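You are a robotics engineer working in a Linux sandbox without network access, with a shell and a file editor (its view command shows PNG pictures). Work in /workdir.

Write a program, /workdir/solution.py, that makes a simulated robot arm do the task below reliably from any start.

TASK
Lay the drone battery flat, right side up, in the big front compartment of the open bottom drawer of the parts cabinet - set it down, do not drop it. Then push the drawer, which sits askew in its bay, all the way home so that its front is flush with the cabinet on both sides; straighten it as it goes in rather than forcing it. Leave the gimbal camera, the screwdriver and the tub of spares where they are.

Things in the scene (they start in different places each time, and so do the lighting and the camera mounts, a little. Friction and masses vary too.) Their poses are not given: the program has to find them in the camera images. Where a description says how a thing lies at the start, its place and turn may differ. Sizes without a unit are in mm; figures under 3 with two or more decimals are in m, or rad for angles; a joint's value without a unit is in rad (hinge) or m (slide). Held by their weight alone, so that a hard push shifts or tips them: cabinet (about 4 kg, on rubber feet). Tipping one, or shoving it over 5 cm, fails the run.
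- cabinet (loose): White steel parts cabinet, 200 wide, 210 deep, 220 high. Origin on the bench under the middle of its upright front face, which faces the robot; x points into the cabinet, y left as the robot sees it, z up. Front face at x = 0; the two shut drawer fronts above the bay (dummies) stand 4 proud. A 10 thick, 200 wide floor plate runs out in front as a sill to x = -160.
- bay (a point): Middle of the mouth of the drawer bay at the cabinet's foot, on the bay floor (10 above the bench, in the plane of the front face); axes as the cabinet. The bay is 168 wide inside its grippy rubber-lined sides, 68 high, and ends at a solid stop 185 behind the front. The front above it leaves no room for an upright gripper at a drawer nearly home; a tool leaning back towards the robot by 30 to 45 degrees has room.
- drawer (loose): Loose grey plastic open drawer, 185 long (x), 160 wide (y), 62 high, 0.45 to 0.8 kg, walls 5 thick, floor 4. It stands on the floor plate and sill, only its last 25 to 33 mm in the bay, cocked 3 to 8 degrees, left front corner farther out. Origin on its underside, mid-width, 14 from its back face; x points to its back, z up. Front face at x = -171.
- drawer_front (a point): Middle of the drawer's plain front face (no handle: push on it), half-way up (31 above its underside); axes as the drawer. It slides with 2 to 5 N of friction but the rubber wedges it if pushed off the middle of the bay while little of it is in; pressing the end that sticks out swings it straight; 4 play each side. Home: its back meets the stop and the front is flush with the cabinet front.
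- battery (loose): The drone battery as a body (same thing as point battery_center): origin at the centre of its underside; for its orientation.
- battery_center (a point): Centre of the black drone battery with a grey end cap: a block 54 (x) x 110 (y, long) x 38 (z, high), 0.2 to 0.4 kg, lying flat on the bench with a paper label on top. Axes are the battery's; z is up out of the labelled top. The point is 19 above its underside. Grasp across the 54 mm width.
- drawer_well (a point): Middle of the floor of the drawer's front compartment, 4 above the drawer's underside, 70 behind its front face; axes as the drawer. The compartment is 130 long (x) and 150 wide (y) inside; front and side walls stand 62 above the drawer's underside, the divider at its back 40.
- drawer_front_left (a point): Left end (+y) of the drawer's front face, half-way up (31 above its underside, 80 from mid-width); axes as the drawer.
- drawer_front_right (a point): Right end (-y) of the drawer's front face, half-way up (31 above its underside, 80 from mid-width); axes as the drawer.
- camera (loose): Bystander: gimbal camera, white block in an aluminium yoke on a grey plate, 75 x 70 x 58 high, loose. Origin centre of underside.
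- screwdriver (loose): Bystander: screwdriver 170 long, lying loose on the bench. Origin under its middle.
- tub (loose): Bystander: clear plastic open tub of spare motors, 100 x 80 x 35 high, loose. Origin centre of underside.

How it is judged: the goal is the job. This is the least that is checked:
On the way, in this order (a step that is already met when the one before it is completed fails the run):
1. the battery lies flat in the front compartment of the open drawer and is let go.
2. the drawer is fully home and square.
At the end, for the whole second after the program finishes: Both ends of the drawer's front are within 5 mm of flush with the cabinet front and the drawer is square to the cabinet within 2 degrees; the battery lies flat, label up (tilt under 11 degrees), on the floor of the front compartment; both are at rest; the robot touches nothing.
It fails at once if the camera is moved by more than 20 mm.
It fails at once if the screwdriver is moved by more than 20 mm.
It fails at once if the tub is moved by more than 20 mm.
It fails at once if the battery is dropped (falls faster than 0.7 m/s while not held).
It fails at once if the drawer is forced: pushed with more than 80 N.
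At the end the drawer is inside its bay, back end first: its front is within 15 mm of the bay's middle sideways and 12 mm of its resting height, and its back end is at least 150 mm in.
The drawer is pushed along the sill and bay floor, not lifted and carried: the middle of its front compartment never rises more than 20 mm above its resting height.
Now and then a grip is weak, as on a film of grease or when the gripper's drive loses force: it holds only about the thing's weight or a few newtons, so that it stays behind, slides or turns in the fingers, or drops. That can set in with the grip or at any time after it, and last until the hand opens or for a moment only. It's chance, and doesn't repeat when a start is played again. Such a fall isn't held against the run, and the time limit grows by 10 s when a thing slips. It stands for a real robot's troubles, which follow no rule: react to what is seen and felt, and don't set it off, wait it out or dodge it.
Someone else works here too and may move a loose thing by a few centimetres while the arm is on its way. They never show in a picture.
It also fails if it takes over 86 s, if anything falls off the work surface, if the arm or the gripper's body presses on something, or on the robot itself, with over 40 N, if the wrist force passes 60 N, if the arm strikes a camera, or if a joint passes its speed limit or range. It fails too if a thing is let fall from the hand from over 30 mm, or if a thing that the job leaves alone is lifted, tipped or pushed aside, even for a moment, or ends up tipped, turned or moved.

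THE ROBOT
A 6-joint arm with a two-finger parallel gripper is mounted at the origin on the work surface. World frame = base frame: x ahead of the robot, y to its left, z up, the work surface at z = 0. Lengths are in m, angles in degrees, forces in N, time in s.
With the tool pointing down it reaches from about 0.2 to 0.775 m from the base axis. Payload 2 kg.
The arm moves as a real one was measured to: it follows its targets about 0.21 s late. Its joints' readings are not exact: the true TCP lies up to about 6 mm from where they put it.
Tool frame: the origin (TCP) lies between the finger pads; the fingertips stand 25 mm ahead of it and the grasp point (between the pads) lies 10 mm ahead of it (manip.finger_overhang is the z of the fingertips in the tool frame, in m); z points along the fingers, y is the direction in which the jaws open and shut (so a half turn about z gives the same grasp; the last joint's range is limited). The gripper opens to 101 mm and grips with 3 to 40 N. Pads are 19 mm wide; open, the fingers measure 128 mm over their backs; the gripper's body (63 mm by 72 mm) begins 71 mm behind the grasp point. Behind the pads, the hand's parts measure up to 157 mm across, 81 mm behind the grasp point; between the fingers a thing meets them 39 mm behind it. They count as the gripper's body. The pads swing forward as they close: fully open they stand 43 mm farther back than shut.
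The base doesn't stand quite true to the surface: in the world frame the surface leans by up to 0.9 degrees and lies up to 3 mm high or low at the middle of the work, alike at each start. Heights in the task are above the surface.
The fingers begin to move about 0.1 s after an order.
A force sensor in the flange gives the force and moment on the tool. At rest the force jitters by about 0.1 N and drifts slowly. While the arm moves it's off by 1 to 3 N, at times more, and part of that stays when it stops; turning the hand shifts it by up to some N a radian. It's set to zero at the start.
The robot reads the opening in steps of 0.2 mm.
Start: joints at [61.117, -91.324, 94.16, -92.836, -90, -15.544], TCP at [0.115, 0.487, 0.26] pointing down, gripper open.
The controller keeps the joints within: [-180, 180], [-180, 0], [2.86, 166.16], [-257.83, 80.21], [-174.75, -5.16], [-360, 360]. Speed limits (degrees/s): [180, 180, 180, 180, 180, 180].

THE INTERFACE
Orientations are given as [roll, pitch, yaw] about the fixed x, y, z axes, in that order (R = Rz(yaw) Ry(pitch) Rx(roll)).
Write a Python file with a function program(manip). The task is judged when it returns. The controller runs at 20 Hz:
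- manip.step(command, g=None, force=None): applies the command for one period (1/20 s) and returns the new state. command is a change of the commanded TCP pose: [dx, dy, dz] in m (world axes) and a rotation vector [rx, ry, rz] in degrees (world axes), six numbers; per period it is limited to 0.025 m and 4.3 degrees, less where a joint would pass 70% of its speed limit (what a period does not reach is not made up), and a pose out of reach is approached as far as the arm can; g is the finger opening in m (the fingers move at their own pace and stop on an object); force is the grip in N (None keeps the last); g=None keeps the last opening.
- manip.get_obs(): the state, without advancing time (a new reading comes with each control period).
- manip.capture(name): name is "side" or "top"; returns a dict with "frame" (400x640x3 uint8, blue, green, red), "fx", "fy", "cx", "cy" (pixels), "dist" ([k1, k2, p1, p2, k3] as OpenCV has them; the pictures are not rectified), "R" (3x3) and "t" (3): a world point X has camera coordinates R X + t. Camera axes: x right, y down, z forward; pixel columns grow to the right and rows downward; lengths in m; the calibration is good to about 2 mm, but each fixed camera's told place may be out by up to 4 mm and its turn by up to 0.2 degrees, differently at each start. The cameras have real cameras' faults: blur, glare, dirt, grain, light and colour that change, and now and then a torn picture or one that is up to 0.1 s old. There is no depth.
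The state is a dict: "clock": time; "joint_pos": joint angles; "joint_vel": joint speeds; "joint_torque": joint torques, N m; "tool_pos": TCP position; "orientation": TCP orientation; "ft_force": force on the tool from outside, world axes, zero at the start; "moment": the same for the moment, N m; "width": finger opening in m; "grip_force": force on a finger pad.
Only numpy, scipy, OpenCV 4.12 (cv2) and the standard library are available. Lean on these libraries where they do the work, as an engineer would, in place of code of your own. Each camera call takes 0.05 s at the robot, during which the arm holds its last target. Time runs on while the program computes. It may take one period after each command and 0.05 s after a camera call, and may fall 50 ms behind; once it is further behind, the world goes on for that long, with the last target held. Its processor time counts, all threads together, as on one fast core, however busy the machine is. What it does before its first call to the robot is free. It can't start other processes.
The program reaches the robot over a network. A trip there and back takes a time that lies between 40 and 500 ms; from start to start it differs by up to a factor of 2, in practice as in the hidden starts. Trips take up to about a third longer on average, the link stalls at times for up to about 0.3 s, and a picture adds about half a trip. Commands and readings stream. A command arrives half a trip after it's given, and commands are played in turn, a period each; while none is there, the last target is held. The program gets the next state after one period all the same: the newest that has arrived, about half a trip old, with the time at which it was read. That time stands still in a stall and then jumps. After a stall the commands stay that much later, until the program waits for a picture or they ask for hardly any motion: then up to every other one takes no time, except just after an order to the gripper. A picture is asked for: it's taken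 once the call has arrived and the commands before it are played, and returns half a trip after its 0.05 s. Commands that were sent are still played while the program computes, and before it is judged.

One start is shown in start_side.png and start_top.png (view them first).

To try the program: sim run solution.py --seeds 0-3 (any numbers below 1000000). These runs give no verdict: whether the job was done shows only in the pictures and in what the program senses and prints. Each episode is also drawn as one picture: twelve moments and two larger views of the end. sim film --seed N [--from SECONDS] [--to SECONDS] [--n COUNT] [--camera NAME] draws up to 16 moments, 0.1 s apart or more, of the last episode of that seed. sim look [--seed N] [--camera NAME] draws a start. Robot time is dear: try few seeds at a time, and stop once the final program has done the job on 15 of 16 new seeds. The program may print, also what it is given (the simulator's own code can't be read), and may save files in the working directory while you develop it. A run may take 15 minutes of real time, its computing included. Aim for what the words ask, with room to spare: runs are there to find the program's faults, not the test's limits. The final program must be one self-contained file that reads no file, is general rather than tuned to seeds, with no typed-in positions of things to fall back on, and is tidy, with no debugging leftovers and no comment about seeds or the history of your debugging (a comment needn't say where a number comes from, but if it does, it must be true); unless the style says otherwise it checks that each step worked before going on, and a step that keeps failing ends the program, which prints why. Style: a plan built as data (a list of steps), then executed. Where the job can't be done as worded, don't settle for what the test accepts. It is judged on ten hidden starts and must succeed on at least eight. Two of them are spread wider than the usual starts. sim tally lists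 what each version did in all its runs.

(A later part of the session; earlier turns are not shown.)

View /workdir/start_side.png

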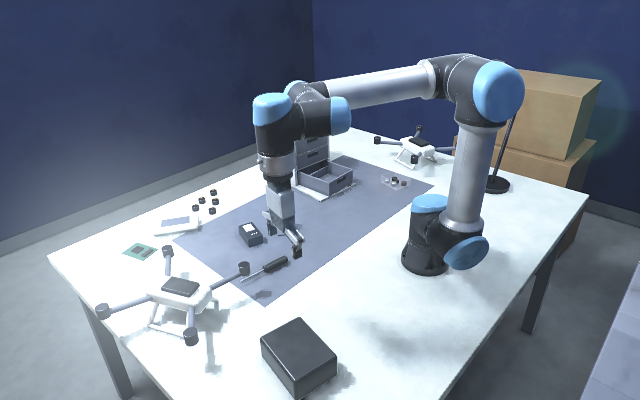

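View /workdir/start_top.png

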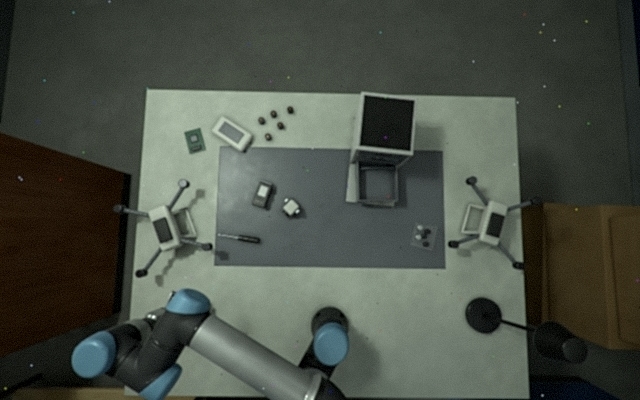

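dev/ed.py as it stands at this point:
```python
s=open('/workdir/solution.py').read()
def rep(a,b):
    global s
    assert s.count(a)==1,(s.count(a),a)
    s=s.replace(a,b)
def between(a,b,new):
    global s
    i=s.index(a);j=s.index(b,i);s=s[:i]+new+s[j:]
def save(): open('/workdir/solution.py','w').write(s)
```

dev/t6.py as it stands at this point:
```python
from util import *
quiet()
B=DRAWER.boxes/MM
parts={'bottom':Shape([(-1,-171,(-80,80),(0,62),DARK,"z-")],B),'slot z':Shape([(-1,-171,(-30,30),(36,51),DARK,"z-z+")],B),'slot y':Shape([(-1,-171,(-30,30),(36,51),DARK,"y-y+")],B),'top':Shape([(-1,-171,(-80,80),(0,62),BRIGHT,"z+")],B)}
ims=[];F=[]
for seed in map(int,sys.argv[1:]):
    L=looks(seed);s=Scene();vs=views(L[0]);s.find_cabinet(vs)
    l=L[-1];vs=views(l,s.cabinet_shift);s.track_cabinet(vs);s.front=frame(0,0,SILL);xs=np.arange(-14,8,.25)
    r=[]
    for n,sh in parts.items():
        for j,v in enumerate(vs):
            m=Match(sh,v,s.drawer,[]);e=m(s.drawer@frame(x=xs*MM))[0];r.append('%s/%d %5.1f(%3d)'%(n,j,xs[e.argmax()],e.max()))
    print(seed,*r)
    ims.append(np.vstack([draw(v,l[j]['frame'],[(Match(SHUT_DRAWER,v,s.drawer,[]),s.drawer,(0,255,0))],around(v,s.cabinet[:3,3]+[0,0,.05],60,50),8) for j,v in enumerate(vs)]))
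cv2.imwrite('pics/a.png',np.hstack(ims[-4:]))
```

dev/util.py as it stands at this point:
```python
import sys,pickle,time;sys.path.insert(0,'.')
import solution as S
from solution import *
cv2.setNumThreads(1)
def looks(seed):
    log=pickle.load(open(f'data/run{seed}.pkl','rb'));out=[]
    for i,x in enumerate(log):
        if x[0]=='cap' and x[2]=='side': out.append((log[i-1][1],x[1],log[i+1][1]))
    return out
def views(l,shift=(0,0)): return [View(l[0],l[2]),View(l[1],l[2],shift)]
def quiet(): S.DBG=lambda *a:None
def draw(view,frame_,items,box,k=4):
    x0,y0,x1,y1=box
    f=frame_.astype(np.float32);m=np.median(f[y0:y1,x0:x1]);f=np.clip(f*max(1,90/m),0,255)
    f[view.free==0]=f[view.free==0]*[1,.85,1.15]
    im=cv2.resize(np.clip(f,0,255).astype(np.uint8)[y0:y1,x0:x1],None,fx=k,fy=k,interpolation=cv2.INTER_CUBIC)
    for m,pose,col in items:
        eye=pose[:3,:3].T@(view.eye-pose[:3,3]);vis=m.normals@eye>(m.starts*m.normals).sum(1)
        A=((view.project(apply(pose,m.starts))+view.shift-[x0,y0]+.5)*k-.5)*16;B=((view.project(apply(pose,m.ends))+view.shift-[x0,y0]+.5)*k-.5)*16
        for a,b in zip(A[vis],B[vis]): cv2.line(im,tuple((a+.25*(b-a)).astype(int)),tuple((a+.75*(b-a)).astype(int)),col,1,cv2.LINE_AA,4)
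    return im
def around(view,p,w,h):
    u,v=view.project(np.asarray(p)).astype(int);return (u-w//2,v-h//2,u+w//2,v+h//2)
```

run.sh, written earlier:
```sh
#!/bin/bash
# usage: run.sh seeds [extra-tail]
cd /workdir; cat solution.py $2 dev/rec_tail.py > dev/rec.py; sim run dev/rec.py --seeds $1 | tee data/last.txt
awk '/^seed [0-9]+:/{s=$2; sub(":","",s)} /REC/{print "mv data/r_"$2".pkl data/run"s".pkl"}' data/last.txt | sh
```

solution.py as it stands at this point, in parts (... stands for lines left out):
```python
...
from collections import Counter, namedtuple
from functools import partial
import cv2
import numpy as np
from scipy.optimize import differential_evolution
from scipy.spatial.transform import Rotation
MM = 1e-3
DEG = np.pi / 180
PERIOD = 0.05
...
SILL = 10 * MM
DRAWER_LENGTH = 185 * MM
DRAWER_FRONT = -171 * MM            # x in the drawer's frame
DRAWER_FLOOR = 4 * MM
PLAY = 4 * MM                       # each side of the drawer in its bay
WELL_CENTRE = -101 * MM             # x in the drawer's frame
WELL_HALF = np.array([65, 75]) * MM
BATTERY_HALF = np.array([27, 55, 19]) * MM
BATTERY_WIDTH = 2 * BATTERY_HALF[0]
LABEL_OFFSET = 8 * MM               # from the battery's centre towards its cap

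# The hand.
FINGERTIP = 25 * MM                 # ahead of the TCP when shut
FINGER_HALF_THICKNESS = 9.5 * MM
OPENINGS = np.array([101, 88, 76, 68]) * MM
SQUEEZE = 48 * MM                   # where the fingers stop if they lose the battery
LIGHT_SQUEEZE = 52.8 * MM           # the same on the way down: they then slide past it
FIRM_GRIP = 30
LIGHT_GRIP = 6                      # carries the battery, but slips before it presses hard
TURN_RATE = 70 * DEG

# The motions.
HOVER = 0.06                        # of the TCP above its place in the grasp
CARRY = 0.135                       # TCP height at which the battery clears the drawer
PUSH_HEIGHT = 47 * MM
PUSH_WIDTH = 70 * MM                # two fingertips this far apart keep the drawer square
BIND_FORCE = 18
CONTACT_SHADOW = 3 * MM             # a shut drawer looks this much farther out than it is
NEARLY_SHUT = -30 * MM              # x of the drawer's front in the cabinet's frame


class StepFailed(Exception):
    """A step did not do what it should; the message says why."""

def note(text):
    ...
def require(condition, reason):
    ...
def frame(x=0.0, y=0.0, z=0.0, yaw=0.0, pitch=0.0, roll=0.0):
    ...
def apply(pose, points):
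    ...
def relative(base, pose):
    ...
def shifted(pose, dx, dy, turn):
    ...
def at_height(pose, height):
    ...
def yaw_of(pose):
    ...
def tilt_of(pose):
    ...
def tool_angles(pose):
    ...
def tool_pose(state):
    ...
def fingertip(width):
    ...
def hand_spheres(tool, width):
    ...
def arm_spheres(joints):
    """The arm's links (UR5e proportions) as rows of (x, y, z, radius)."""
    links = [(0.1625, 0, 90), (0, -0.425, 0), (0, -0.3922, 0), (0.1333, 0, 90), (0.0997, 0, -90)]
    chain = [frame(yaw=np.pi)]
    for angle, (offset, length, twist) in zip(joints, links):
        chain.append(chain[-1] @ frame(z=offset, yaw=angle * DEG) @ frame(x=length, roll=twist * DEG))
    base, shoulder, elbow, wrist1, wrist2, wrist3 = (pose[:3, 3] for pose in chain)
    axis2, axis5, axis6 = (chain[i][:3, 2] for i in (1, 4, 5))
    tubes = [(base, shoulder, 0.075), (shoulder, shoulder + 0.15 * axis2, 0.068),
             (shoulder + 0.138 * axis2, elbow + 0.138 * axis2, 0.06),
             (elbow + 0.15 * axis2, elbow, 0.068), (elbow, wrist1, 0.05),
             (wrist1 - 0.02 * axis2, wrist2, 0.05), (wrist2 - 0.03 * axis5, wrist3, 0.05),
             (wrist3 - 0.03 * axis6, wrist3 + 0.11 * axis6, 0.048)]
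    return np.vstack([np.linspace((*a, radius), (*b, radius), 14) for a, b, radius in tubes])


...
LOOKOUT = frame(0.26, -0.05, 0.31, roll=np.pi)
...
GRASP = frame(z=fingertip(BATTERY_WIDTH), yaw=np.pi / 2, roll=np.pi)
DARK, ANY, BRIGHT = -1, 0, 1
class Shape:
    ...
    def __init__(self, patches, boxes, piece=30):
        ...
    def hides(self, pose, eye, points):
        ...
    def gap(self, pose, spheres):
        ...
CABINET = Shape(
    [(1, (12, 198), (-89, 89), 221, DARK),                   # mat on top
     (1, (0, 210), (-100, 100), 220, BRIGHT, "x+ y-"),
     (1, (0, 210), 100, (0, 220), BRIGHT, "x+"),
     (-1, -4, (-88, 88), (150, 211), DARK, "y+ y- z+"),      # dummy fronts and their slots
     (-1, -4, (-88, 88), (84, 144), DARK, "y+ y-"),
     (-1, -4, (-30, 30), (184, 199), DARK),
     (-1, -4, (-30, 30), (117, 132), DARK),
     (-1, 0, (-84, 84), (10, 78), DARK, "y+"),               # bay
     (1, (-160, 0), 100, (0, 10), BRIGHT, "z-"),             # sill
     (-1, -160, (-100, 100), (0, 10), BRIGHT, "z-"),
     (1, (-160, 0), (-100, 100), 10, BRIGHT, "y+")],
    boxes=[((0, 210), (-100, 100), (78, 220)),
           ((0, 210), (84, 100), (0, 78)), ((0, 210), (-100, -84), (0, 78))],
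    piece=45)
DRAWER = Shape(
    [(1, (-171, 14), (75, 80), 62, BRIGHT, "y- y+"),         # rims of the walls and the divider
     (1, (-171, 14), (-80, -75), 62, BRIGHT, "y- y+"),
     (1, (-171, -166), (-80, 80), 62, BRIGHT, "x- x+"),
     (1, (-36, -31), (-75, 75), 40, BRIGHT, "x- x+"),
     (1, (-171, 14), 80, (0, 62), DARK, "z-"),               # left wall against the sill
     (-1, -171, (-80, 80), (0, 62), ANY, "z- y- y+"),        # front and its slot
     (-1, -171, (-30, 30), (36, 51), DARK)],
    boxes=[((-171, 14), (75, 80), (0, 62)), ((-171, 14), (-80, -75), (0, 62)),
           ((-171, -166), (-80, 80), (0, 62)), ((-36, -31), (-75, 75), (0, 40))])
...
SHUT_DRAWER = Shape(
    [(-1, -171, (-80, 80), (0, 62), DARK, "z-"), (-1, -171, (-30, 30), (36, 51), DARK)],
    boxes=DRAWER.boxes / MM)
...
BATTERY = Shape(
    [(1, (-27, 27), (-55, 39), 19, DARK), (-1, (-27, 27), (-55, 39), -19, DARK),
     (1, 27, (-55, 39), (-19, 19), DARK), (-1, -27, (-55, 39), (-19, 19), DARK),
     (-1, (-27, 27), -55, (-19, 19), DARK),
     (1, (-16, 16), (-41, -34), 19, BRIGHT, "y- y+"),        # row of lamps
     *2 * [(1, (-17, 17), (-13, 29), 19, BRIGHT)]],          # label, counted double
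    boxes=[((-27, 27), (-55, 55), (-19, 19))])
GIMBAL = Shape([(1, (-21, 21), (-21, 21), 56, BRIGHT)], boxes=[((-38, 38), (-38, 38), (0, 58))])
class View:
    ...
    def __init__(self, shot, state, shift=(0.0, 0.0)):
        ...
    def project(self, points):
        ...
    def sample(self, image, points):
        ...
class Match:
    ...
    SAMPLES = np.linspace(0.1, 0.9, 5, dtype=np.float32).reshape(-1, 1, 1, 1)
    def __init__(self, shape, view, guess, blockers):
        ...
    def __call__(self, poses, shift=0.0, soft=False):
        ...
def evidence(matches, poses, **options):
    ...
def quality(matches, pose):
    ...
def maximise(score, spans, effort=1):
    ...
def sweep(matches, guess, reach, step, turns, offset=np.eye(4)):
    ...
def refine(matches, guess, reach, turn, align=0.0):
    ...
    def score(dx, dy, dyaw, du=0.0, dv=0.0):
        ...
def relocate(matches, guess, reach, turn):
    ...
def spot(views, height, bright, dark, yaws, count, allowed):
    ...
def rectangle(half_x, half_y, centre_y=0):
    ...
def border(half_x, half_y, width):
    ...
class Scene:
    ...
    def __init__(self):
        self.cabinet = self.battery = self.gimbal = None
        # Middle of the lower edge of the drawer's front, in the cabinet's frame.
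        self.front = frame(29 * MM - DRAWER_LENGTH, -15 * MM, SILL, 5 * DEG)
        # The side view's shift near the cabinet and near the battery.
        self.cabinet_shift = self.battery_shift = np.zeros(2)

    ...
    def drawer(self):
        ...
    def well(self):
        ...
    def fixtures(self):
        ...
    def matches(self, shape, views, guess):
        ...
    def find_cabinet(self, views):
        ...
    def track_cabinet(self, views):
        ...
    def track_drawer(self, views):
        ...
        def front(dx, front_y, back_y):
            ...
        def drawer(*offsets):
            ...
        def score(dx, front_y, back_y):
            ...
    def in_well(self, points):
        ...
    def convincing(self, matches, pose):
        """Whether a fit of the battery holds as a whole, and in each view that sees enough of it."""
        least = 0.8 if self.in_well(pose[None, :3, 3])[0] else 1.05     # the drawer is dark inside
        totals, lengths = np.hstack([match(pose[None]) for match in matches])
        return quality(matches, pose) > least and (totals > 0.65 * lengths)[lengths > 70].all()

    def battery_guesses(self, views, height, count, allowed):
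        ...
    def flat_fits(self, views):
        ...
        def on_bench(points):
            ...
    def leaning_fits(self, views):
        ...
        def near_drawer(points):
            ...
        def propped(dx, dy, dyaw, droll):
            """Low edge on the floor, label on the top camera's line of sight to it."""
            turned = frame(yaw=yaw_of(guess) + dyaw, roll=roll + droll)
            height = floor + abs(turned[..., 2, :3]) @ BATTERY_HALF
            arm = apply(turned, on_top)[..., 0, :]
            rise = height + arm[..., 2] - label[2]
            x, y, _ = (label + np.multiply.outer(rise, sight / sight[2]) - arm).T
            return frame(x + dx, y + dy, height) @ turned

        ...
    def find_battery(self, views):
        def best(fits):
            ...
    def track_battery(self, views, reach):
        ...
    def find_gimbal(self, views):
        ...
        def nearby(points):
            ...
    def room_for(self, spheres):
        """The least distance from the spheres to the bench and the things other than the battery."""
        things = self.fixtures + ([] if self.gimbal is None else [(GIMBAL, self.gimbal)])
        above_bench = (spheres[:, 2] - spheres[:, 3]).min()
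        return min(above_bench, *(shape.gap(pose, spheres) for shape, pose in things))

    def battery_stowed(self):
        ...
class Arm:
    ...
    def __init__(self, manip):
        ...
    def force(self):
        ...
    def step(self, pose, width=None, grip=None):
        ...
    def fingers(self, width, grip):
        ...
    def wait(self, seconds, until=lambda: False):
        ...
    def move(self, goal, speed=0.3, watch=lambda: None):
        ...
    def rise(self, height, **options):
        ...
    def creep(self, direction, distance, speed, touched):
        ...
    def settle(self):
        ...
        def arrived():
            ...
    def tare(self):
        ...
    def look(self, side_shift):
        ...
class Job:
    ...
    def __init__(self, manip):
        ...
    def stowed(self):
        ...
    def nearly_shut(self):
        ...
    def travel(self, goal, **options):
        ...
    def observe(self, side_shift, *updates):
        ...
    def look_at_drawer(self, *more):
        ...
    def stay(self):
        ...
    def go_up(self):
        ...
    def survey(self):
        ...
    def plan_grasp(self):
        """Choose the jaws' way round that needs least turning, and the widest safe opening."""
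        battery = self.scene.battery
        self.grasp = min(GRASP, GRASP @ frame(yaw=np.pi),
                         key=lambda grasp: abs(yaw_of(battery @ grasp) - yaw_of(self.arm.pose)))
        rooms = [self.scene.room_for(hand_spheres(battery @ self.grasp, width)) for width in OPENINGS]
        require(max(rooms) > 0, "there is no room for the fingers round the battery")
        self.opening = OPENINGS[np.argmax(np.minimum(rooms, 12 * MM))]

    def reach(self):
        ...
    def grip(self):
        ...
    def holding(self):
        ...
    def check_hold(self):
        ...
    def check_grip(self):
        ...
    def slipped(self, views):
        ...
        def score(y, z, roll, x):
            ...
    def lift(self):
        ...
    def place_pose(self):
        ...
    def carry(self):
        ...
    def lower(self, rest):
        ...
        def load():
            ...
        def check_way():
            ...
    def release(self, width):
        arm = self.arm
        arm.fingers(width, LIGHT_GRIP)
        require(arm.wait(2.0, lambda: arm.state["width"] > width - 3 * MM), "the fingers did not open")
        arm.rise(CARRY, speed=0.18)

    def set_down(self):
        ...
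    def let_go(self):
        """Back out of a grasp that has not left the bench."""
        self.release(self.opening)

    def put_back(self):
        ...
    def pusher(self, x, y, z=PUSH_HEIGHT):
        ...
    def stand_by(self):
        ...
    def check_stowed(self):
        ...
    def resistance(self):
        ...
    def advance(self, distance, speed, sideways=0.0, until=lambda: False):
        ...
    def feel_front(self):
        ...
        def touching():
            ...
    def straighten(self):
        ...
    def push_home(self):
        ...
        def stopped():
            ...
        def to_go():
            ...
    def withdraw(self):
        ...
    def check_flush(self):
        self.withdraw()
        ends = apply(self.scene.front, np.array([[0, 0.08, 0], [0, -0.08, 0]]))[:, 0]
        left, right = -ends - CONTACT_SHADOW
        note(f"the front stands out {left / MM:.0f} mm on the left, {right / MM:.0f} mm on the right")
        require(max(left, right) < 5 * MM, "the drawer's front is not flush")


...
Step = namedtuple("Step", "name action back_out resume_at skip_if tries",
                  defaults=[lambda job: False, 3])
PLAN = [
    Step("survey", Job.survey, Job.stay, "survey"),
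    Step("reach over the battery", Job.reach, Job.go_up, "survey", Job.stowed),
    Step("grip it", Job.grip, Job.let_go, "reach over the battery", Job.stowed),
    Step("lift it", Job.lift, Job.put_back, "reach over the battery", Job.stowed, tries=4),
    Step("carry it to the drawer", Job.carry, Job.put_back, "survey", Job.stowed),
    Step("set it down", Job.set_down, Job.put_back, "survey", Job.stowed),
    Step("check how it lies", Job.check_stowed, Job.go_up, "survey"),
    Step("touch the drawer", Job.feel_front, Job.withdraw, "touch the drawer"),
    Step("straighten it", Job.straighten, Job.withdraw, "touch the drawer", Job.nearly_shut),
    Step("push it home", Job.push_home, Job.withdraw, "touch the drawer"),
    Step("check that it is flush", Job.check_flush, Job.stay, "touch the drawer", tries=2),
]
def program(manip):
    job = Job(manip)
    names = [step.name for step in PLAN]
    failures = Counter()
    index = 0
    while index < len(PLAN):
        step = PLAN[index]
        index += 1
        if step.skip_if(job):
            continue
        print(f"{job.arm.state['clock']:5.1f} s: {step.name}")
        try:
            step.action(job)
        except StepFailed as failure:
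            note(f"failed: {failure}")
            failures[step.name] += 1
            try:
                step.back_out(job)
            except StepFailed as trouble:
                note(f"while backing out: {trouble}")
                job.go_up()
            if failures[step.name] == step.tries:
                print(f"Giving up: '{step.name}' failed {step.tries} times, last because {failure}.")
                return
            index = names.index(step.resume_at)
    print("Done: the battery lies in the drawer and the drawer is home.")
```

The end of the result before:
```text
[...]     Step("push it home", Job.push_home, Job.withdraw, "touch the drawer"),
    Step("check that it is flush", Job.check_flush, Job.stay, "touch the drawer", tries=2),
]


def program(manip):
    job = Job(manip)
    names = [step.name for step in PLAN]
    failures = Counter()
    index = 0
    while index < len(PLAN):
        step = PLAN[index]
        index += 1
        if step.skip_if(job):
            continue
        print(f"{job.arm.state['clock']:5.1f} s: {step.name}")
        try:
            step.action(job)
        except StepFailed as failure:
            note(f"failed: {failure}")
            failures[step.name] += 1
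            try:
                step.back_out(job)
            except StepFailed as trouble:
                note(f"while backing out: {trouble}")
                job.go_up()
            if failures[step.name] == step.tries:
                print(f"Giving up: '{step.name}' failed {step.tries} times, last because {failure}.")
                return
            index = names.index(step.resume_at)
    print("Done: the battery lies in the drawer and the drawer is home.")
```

```bash
cd /workdir/dev; python3 - <<'E'
from ed import *
rep('''        chain.append(chain[-1] @ frame(z=offset, yaw=angle * DEG) @ frame(x=length, roll=twist * DEG))
''','''        link = frame(z=offset, yaw=angle * DEG) @ frame(x=length, roll=twist * DEG)
        chain.append(chain[-1] @ link)
''')
rep('"""Whether a fit of the battery holds as a whole, and in each view that sees enough of it."""','"""Whether a battery fit holds as a whole, and in each view that sees enough of it."""')
rep('"""The least distance from the spheres to the bench and the things other than the battery."""','"""The least distance from the spheres to the bench, cabinet, drawer or gimbal."""')
rep('''        rooms = [self.scene.room_for(hand_spheres(battery @ self.grasp, width)) for width in OPENINGS]
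''','''        tool = battery @ self.grasp
        rooms = [self.scene.room_for(hand_spheres(tool, width)) for width in OPENINGS]
''')
rep('''        require(arm.wait(2.0, lambda: arm.state["width"] > width - 3 * MM), "the fingers did not open")
''','''        opened = arm.wait(2.0, lambda: arm.state["width"] > width - 3 * MM)
        require(opened, "the fingers did not open")
''')
rep('note(f"the front stands out {left / MM:.0f} mm on the left, {right / MM:.0f} mm on the right")','note(f"the front stands out {left / MM:.0f} mm (left) and {right / MM:.0f} mm (right)")')
rep('''print(f"Giving up: '{step.name}' failed {step.tries} times, last because {failure}.")''','''print(f"Giving up: '{step.name}' failed {step.tries} times; {failure}.")''')
rep('''        # Middle of the lower edge of the drawer's front, in the cabinet's frame.
''','''        # Middle of the lower edge of the drawer's front, in the cabinet's frame. The first
        # search for it is centred on how the task says the drawer sits in its bay.
''')
rep('''            arm = apply(turned, on_top)[..., 0, :]
            rise = height + arm[..., 2] - label[2]
            x, y, _ = (label + np.multiply.outer(rise, sight / sight[2]) - arm).T
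''','''            to_label = apply(turned, on_top)[..., 0, :]
            rise = height + to_label[..., 2] - label[2]
            x, y, _ = (label + np.multiply.outer(rise, sight / sight[2]) - to_label).T
''')
rep("# a shut drawer looks this much farther out than it is","# a shut drawer looks about this much farther out than it is")
rep('''"""Back out of a grasp that has not left the bench."""''','''"""Back out of a grasp before the battery is lifted."""''')
rep("BIND_FORCE = 18\n","BIND_FORCE = 18                     # N; more than this on the way in means it is wedging\n")
rep("FIRM_GRIP = 30\n","FIRM_GRIP = 30                      # N\n")
rep("LIGHT_GRIP = 6                      # carries","LIGHT_GRIP = 6                      # N; carries")
save()
E
cd ..; awk 'length>100{print FILENAME": "FNR}' solution.py; grep -n "DBG\|seed" solution.py; sed -n 1,62p solution.py; sim run solution.py --seeds 100-103
```

```text
"""Lay the drone battery in the open drawer of the parts cabinet, then push the drawer home.

Things are found by fitting their edges to the pictures of both cameras. The job is the list
PLAN at the end of the file: each step checks its own result, and says how to back out and
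where to resume if it fails. Lengths are in m and angles in rad unless marked otherwise.
"""
from collections import Counter, namedtuple
from functools import partial

import cv2
import numpy as np
from scipy.optimize import differential_evolution
from scipy.spatial.transform import Rotation

MM = 1e-3
DEG = np.pi / 180
PERIOD = 0.05

# The things.
SILL = 10 * MM
DRAWER_LENGTH = 185 * MM
DRAWER_FRONT = -171 * MM            # x in the drawer's frame
DRAWER_FLOOR = 4 * MM
PLAY = 4 * MM                       # each side of the drawer in its bay
WELL_CENTRE = -101 * MM             # x in the drawer's frame
WELL_HALF = np.array([65, 75]) * MM
BATTERY_HALF = np.array([27, 55, 19]) * MM
BATTERY_WIDTH = 2 * BATTERY_HALF[0]
LABEL_OFFSET = 8 * MM               # from the battery's centre towards its cap

# The hand.
FINGERTIP = 25 * MM                 # ahead of the TCP when shut
FINGER_HALF_THICKNESS = 9.5 * MM
OPENINGS = np.array([101, 88, 76, 68]) * MM
SQUEEZE = 48 * MM                   # where the fingers stop if they lose the battery
LIGHT_SQUEEZE = 52.8 * MM           # the same on the way down: they then slide past it
FIRM_GRIP = 30                      # N
LIGHT_GRIP = 6                      # N; carries the battery, but slips before it presses hard
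TURN_RATE = 70 * DEG

# The motions.
HOVER = 0.06                        # of the TCP above its place in the grasp
CARRY = 0.135                       # TCP height at which the battery clears the drawer
PUSH_HEIGHT = 47 * MM
PUSH_WIDTH = 70 * MM                # two fingertips this far apart keep the drawer square
BIND_FORCE = 18                     # N; more than this on the way in means it is wedging
CONTACT_SHADOW = 3 * MM             # a shut drawer looks about this much farther out than it is
NEARLY_SHUT = -30 * MM              # x of the drawer's front in the cabinet's frame


class StepFailed(Exception):
    """A step did not do what it should; the message says why."""


def note(text):
    print(f"         {text}")


def require(condition, reason):
    if not condition:
        raise StepFailed(reason)

seed 100: ran (47.79 s, 1.77 s of it while the program computed)
  peaks (forces smoothed over 0.04 s; joint_speed as a share of its limit): {'wrist_N': 27.49, 'joint_speed': 0.56}
  printed:
      0.0 s: survey
      2.9 s: reach over the battery
      7.2 s: grip it
     10.1 s: lift it
     12.5 s: carry it to the drawer
     16.8 s: set it down
     23.8 s: check how it lies
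             the battery lies (2, 5) mm from the middle of the compartment
     27.6 s: touch the drawer
     32.0 s: straighten it
     35.1 s: push it home
     42.4 s: check that it is flush
             the front stands out -1 mm (left) and -0 mm (right)
    Done: the battery lies in the drawer and the drawer is home.
seed 101: ran (48.87 s, 1.82 s of it while the program computed)
  peaks (forces smoothed over 0.04 s; joint_speed as a share of its limit): {'wrist_N': 24.25, 'joint_speed': 0.62}
  printed:
      0.0 s: survey
      3.0 s: reach over the battery
      7.0 s: grip it
     10.1 s: lift it
     12.7 s: carry it to the drawer
     17.3 s: set it down
     24.0 s: check how it lies
             the battery lies (2, 9) mm from the middle of the compartment
     28.0 s: touch the drawer
     32.1 s: straighten it
     35.1 s: push it home
     43.1 s: check that it is flush
             the front stands out -0 mm (left) and 1 mm (right)
    Done: the battery lies in the drawer and the drawer is home.
seed 102: ran (75.21 s, 2.81 s of it while the program computed)
  peaks (forces smoothed over 0.04 s; joint_speed as a share of its limit): {'wrist_N': 27.6, 'joint_speed': 0.66}; upsets: ['battery was moved 26 mm at 5.4 s']
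  printed:
      0.0 s: survey
      3.1 s: reach over the battery
      9.1 s: grip it
             failed: the grip is weak
     15.1 s: reach over the battery
     17.1 s: grip it
     20.2 s: lift it
     22.8 s: carry it to the drawer
     27.1 s: set it down
     34.0 s: check how it lies
             the battery lies (8, 4) mm from the middle of the compartment
     37.9 s: touch the drawer
     41.4 s: straighten it
     44.5 s: push it home
     54.3 s: check that it is flush
             the front stands out 7 mm (left) and 8 mm (right)
             failed: the drawer's front is not flush
     58.7 s: touch the drawer
     68.9 s: push it home
     69.1 s: check that it is flush
             the front stands out 7 mm (left) and 6 mm (right)
             failed: the drawer's front is not flush
    Giving up: 'check that it is flush' failed 2 times; the drawer's front is not flush.
seed 103: ran (49.52 s, 2.02 s of it while the program computed)
  peaks (forces smoothed over 0.04 s; joint_speed as a share of its limit): {'wrist_N': 26.49, 'joint_speed': 0.52}; upsets: ['battery was moved 18 mm at 5.0 s']
  printed:
      0.0 s: survey
      2.9 s: reach over the battery
      8.4 s: grip it
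     11.2 s: lift it
     13.6 s: carry it to the drawer
     16.9 s: set it down
     23.7 s: check how it lies
             the battery lies (3, 13) mm from the middle of the compartment
     27.6 s: touch the drawer
     31.1 s: straighten it
     34.0 s: push it home
     44.0 s: check that it is flush
             the front stands out -2 mm (left) and 2 mm (right)
    Done: the battery lies in the drawer and the drawer is home.
seed 100 drawn, picture: /workdir/pics/film_35_100.png
seed 101 drawn, picture: /workdir/pics/film_35_101.png
seed 102 drawn, picture: /workdir/pics/film_35_102.png
seed 103 drawn, picture: /workdir/pics/film_35_103.png
4 run
```

```bash
cd /workdir; dev/run.sh 102-103 | grep -v " s: "; OMP_NUM_THREADS=1 python3 - <<'E'
import re
s=open('dev/t6.py').read().replace("quiet()","")
open('dev/t6.py','w').write(s)
E
python3 dev/t6.py 7 3 102 103
```

View /workdir/pics/a.png

View /workdir/pics/film_35_102.png

```text
seed 102: ran (67.11 s, 2.46 s of it while the program computed)
  peaks (forces smoothed over 0.04 s; joint_speed as a share of its limit): {'wrist_N': 27.17, 'joint_speed': 0.66}; upsets: ['battery was moved 26 mm at 5.4 s']
  printed:
             the battery lies (8, 3) mm from the middle of the compartment
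             the front stands out 6 mm (left) and 7 mm (right)
             failed: the drawer's front is not flush
             the front stands out 7 mm (left) and 7 mm (right)
             failed: the drawer's front is not flush
    Giving up: 'check that it is flush' failed 2 times; the drawer's front is not flush.
    REC 37471
seed 103: ran (49.49 s, 1.93 s of it while the program computed)
  peaks (forces smoothed over 0.04 s; joint_speed as a share of its limit): {'wrist_N': 26.15, 'joint_speed': 0.52}; upsets: ['battery was moved 18 mm at 4.9 s']
  printed:
             the battery lies (4, 13) mm from the middle of the compartment
             the front stands out -1 mm (left) and 2 mm (right)
    Done: the battery lies in the drawer and the drawer is home.
    REC 43856
seed 102 drawn, picture: /workdir/pics/film_37_102.png
seed 103 drawn, picture: /workdir/pics/film_37_103.png
2 run
7 bottom/0  -5.0( 49) bottom/1  -4.0( 67) slot z/0 -10.0( 13) slot z/1  -3.0( 41) slot y/0  -4.5(  1) slot y/1  -6.2(  8) top/0   7.8( 38) top/1  -7.5( 45)
3 bottom/0  -8.2( 46) bottom/1  -7.2( 62) slot z/0  -4.5( 13) slot z/1   5.0(  0) slot y/0  -3.2(  0) slot y/1  -2.8(  3) top/0   7.8( 27) top/1  -7.2( 21)
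102 bottom/0 -14.0( 44) bottom/1  -2.5( 71) slot z/0 -14.0(  3) slot z/1  -2.2( 41) slot y/0 -12.2(  0) slot y/1  -3.2( 10) top/0   6.0( 27) top/1  -7.0( 38)
103 bottom/0  -3.5( 58) bottom/1  -3.2( 66) slot z/0  -3.5( 23) slot z/1  -3.0( 47) slot y/0  -3.5(  0) slot y/1  -4.5( 12) top/0 -14.0( 48) top/1  -7.8(  4)
```

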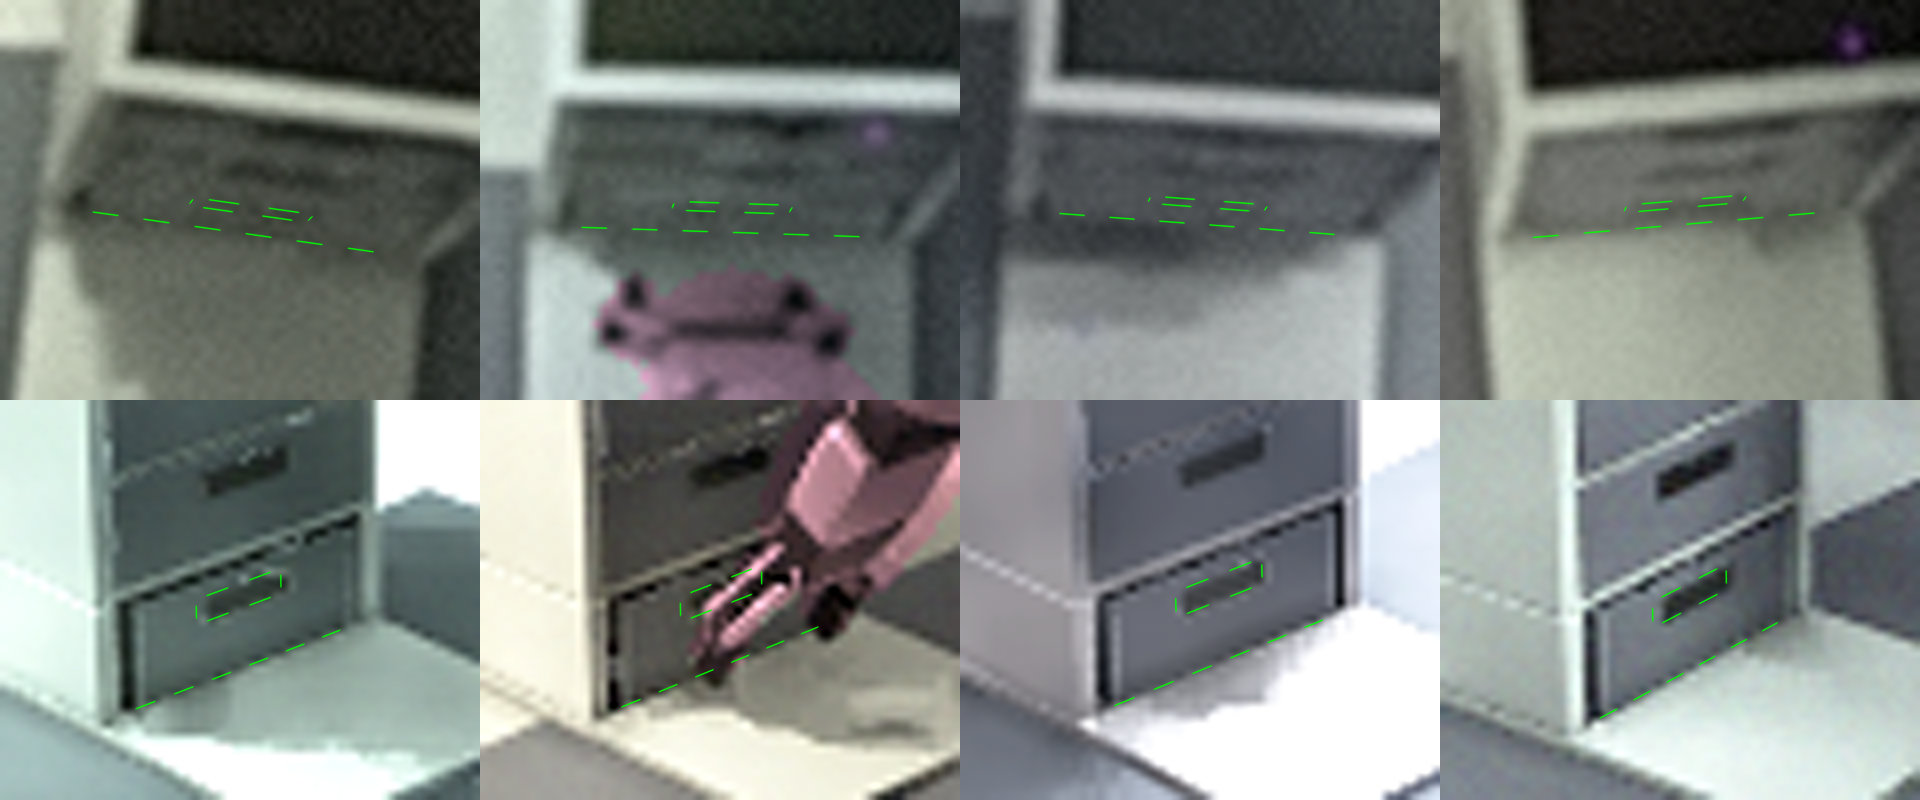

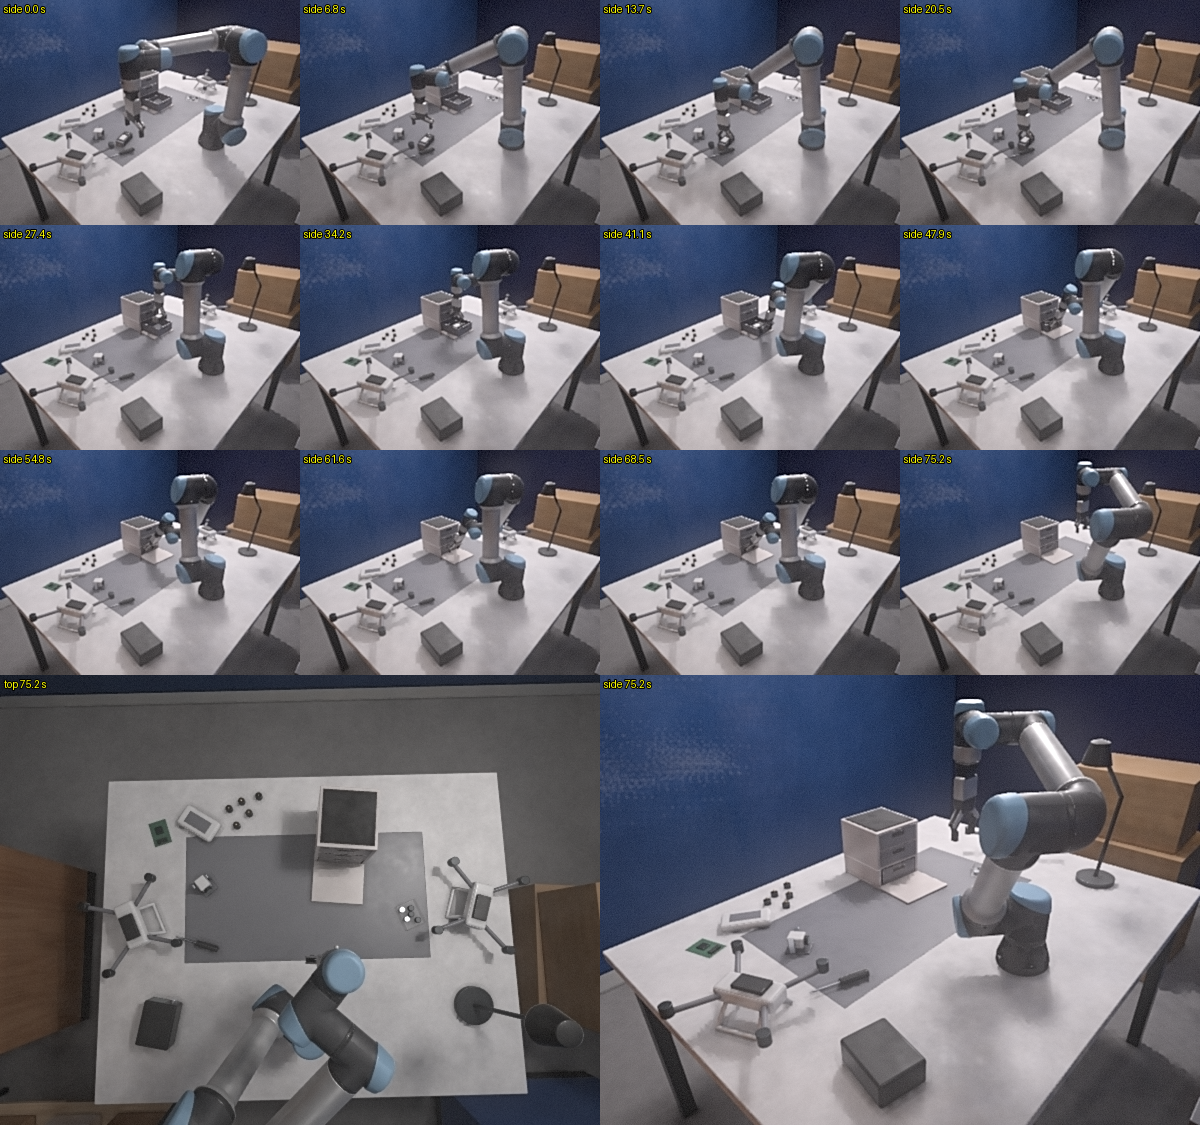

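```bash
cd /workdir; cat > dev/t9.py <<'E'
from util import *
R=[]
for seed in [2,4,6,7,8,9,11,102,103,1,5]:
    L=looks(seed);s=Scene();vs=views(L[0]);s.find_cabinet(vs);s.track_drawer(vs)
    k=max(i for i,l in enumerate(L) if l[2]['grip_force']>15 and abs(l[2]['width']-.054)<.003)
    vs=views(L[k],s.cabinet_shift);s.track_cabinet(vs);s.track_drawer(vs);tool=tool_pose(L[k][2])
    held=max((tool@np.linalg.inv(g) for g in(GRASP,GRASP@frame(yaw=np.pi))),key=lambda p:p[0,0])
    m=s.matches(BATTERY,vs,held);out=[]
    for w in(0,3,8):
        b=maximise(lambda y,z,r,x:evidence(m,held@frame(x,y,z,roll=r))-w*((x/.003)**2+((z+.002)/.003)**2+(r/3/DEG)**2),[.018,.008,6*DEG,.008],3);out.append(b[0]*1e3)
    w0=s.well
    vs=views(L[k+1],s.cabinet_shift);s.track_cabinet(vs);s.track_drawer(vs);s.battery=s.well;s.track_battery(vs,.024)
    t=relative(w0,s.battery)[:2,3]*1e3;R.append([t[1],*out])
    print(seed,np.round(t,1),np.round(out,1),end=' | shut ')
    vs=views(L[-1],s.cabinet_shift);s.track_cabinet(vs);s.front=frame(0,0,SILL)
    s.track_drawer(vs[1:]);print(np.round([s.front[0,3]*1e3,s.front[1,3]*1e3,yaw_of(s.front)/DEG],1))
R=np.array(R);print('rms raw',np.sqrt((R[:,0]**2).mean()),'corrected',np.sqrt(((R[:,:1]-R[:,1:])**2).mean(0)),np.abs(R[:,:1]-R[:,1:]).max(0))
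E
OMP_NUM_THREADS=1 python3 dev/t9.py
```

```text
2 [8.3 3.7] [14.2  8.5  7.7] | shut [-4.2  2.  -1.8]
4 [-1.3  7.5] [12.3 11.2 10.6] | shut [-2.   0.3 -1.3]
6 [1.9 2.3] [5.2 4.9 7.2] | shut [-4.9 -0.7 -1. ]
7 [2.9 0.9] [5.2 3.7 2.6] | shut [-4.  -1.8 -0.6]
8 [3.2 4.3] [-3.1  3.3  3.2] | shut [-5.9  3.8 -2.4]
9 [7.5 1. ] [5.  5.3 6.3] | shut [-3.8 -2.  -0.6]
11 [-2.2  7.7] [9.8 6.8 8.1] | shut [-4.5  3.8 -2.4]
102 [7.1 2.3] [17.3  5.3  7.4] | shut [-2.2 -0.8 -1. ]
103 [ 3.8 11.6] [18.  16.7 15.2] | shut [-3.6  0.1 -1.3]
1 [-1.4 -1.7] [ 6.8 -0.1  0.4] | shut [-1.7  1.3 -1.6]
5 [1.3 5.6] [9.9 4.7 4.5] | shut [-2.1 -2.8 -0.4]
rms raw 5.460736548438257 corrected [7.34944641 3.15972294 3.40322631] [14.99205729  5.13509372  5.3179629 ]
```

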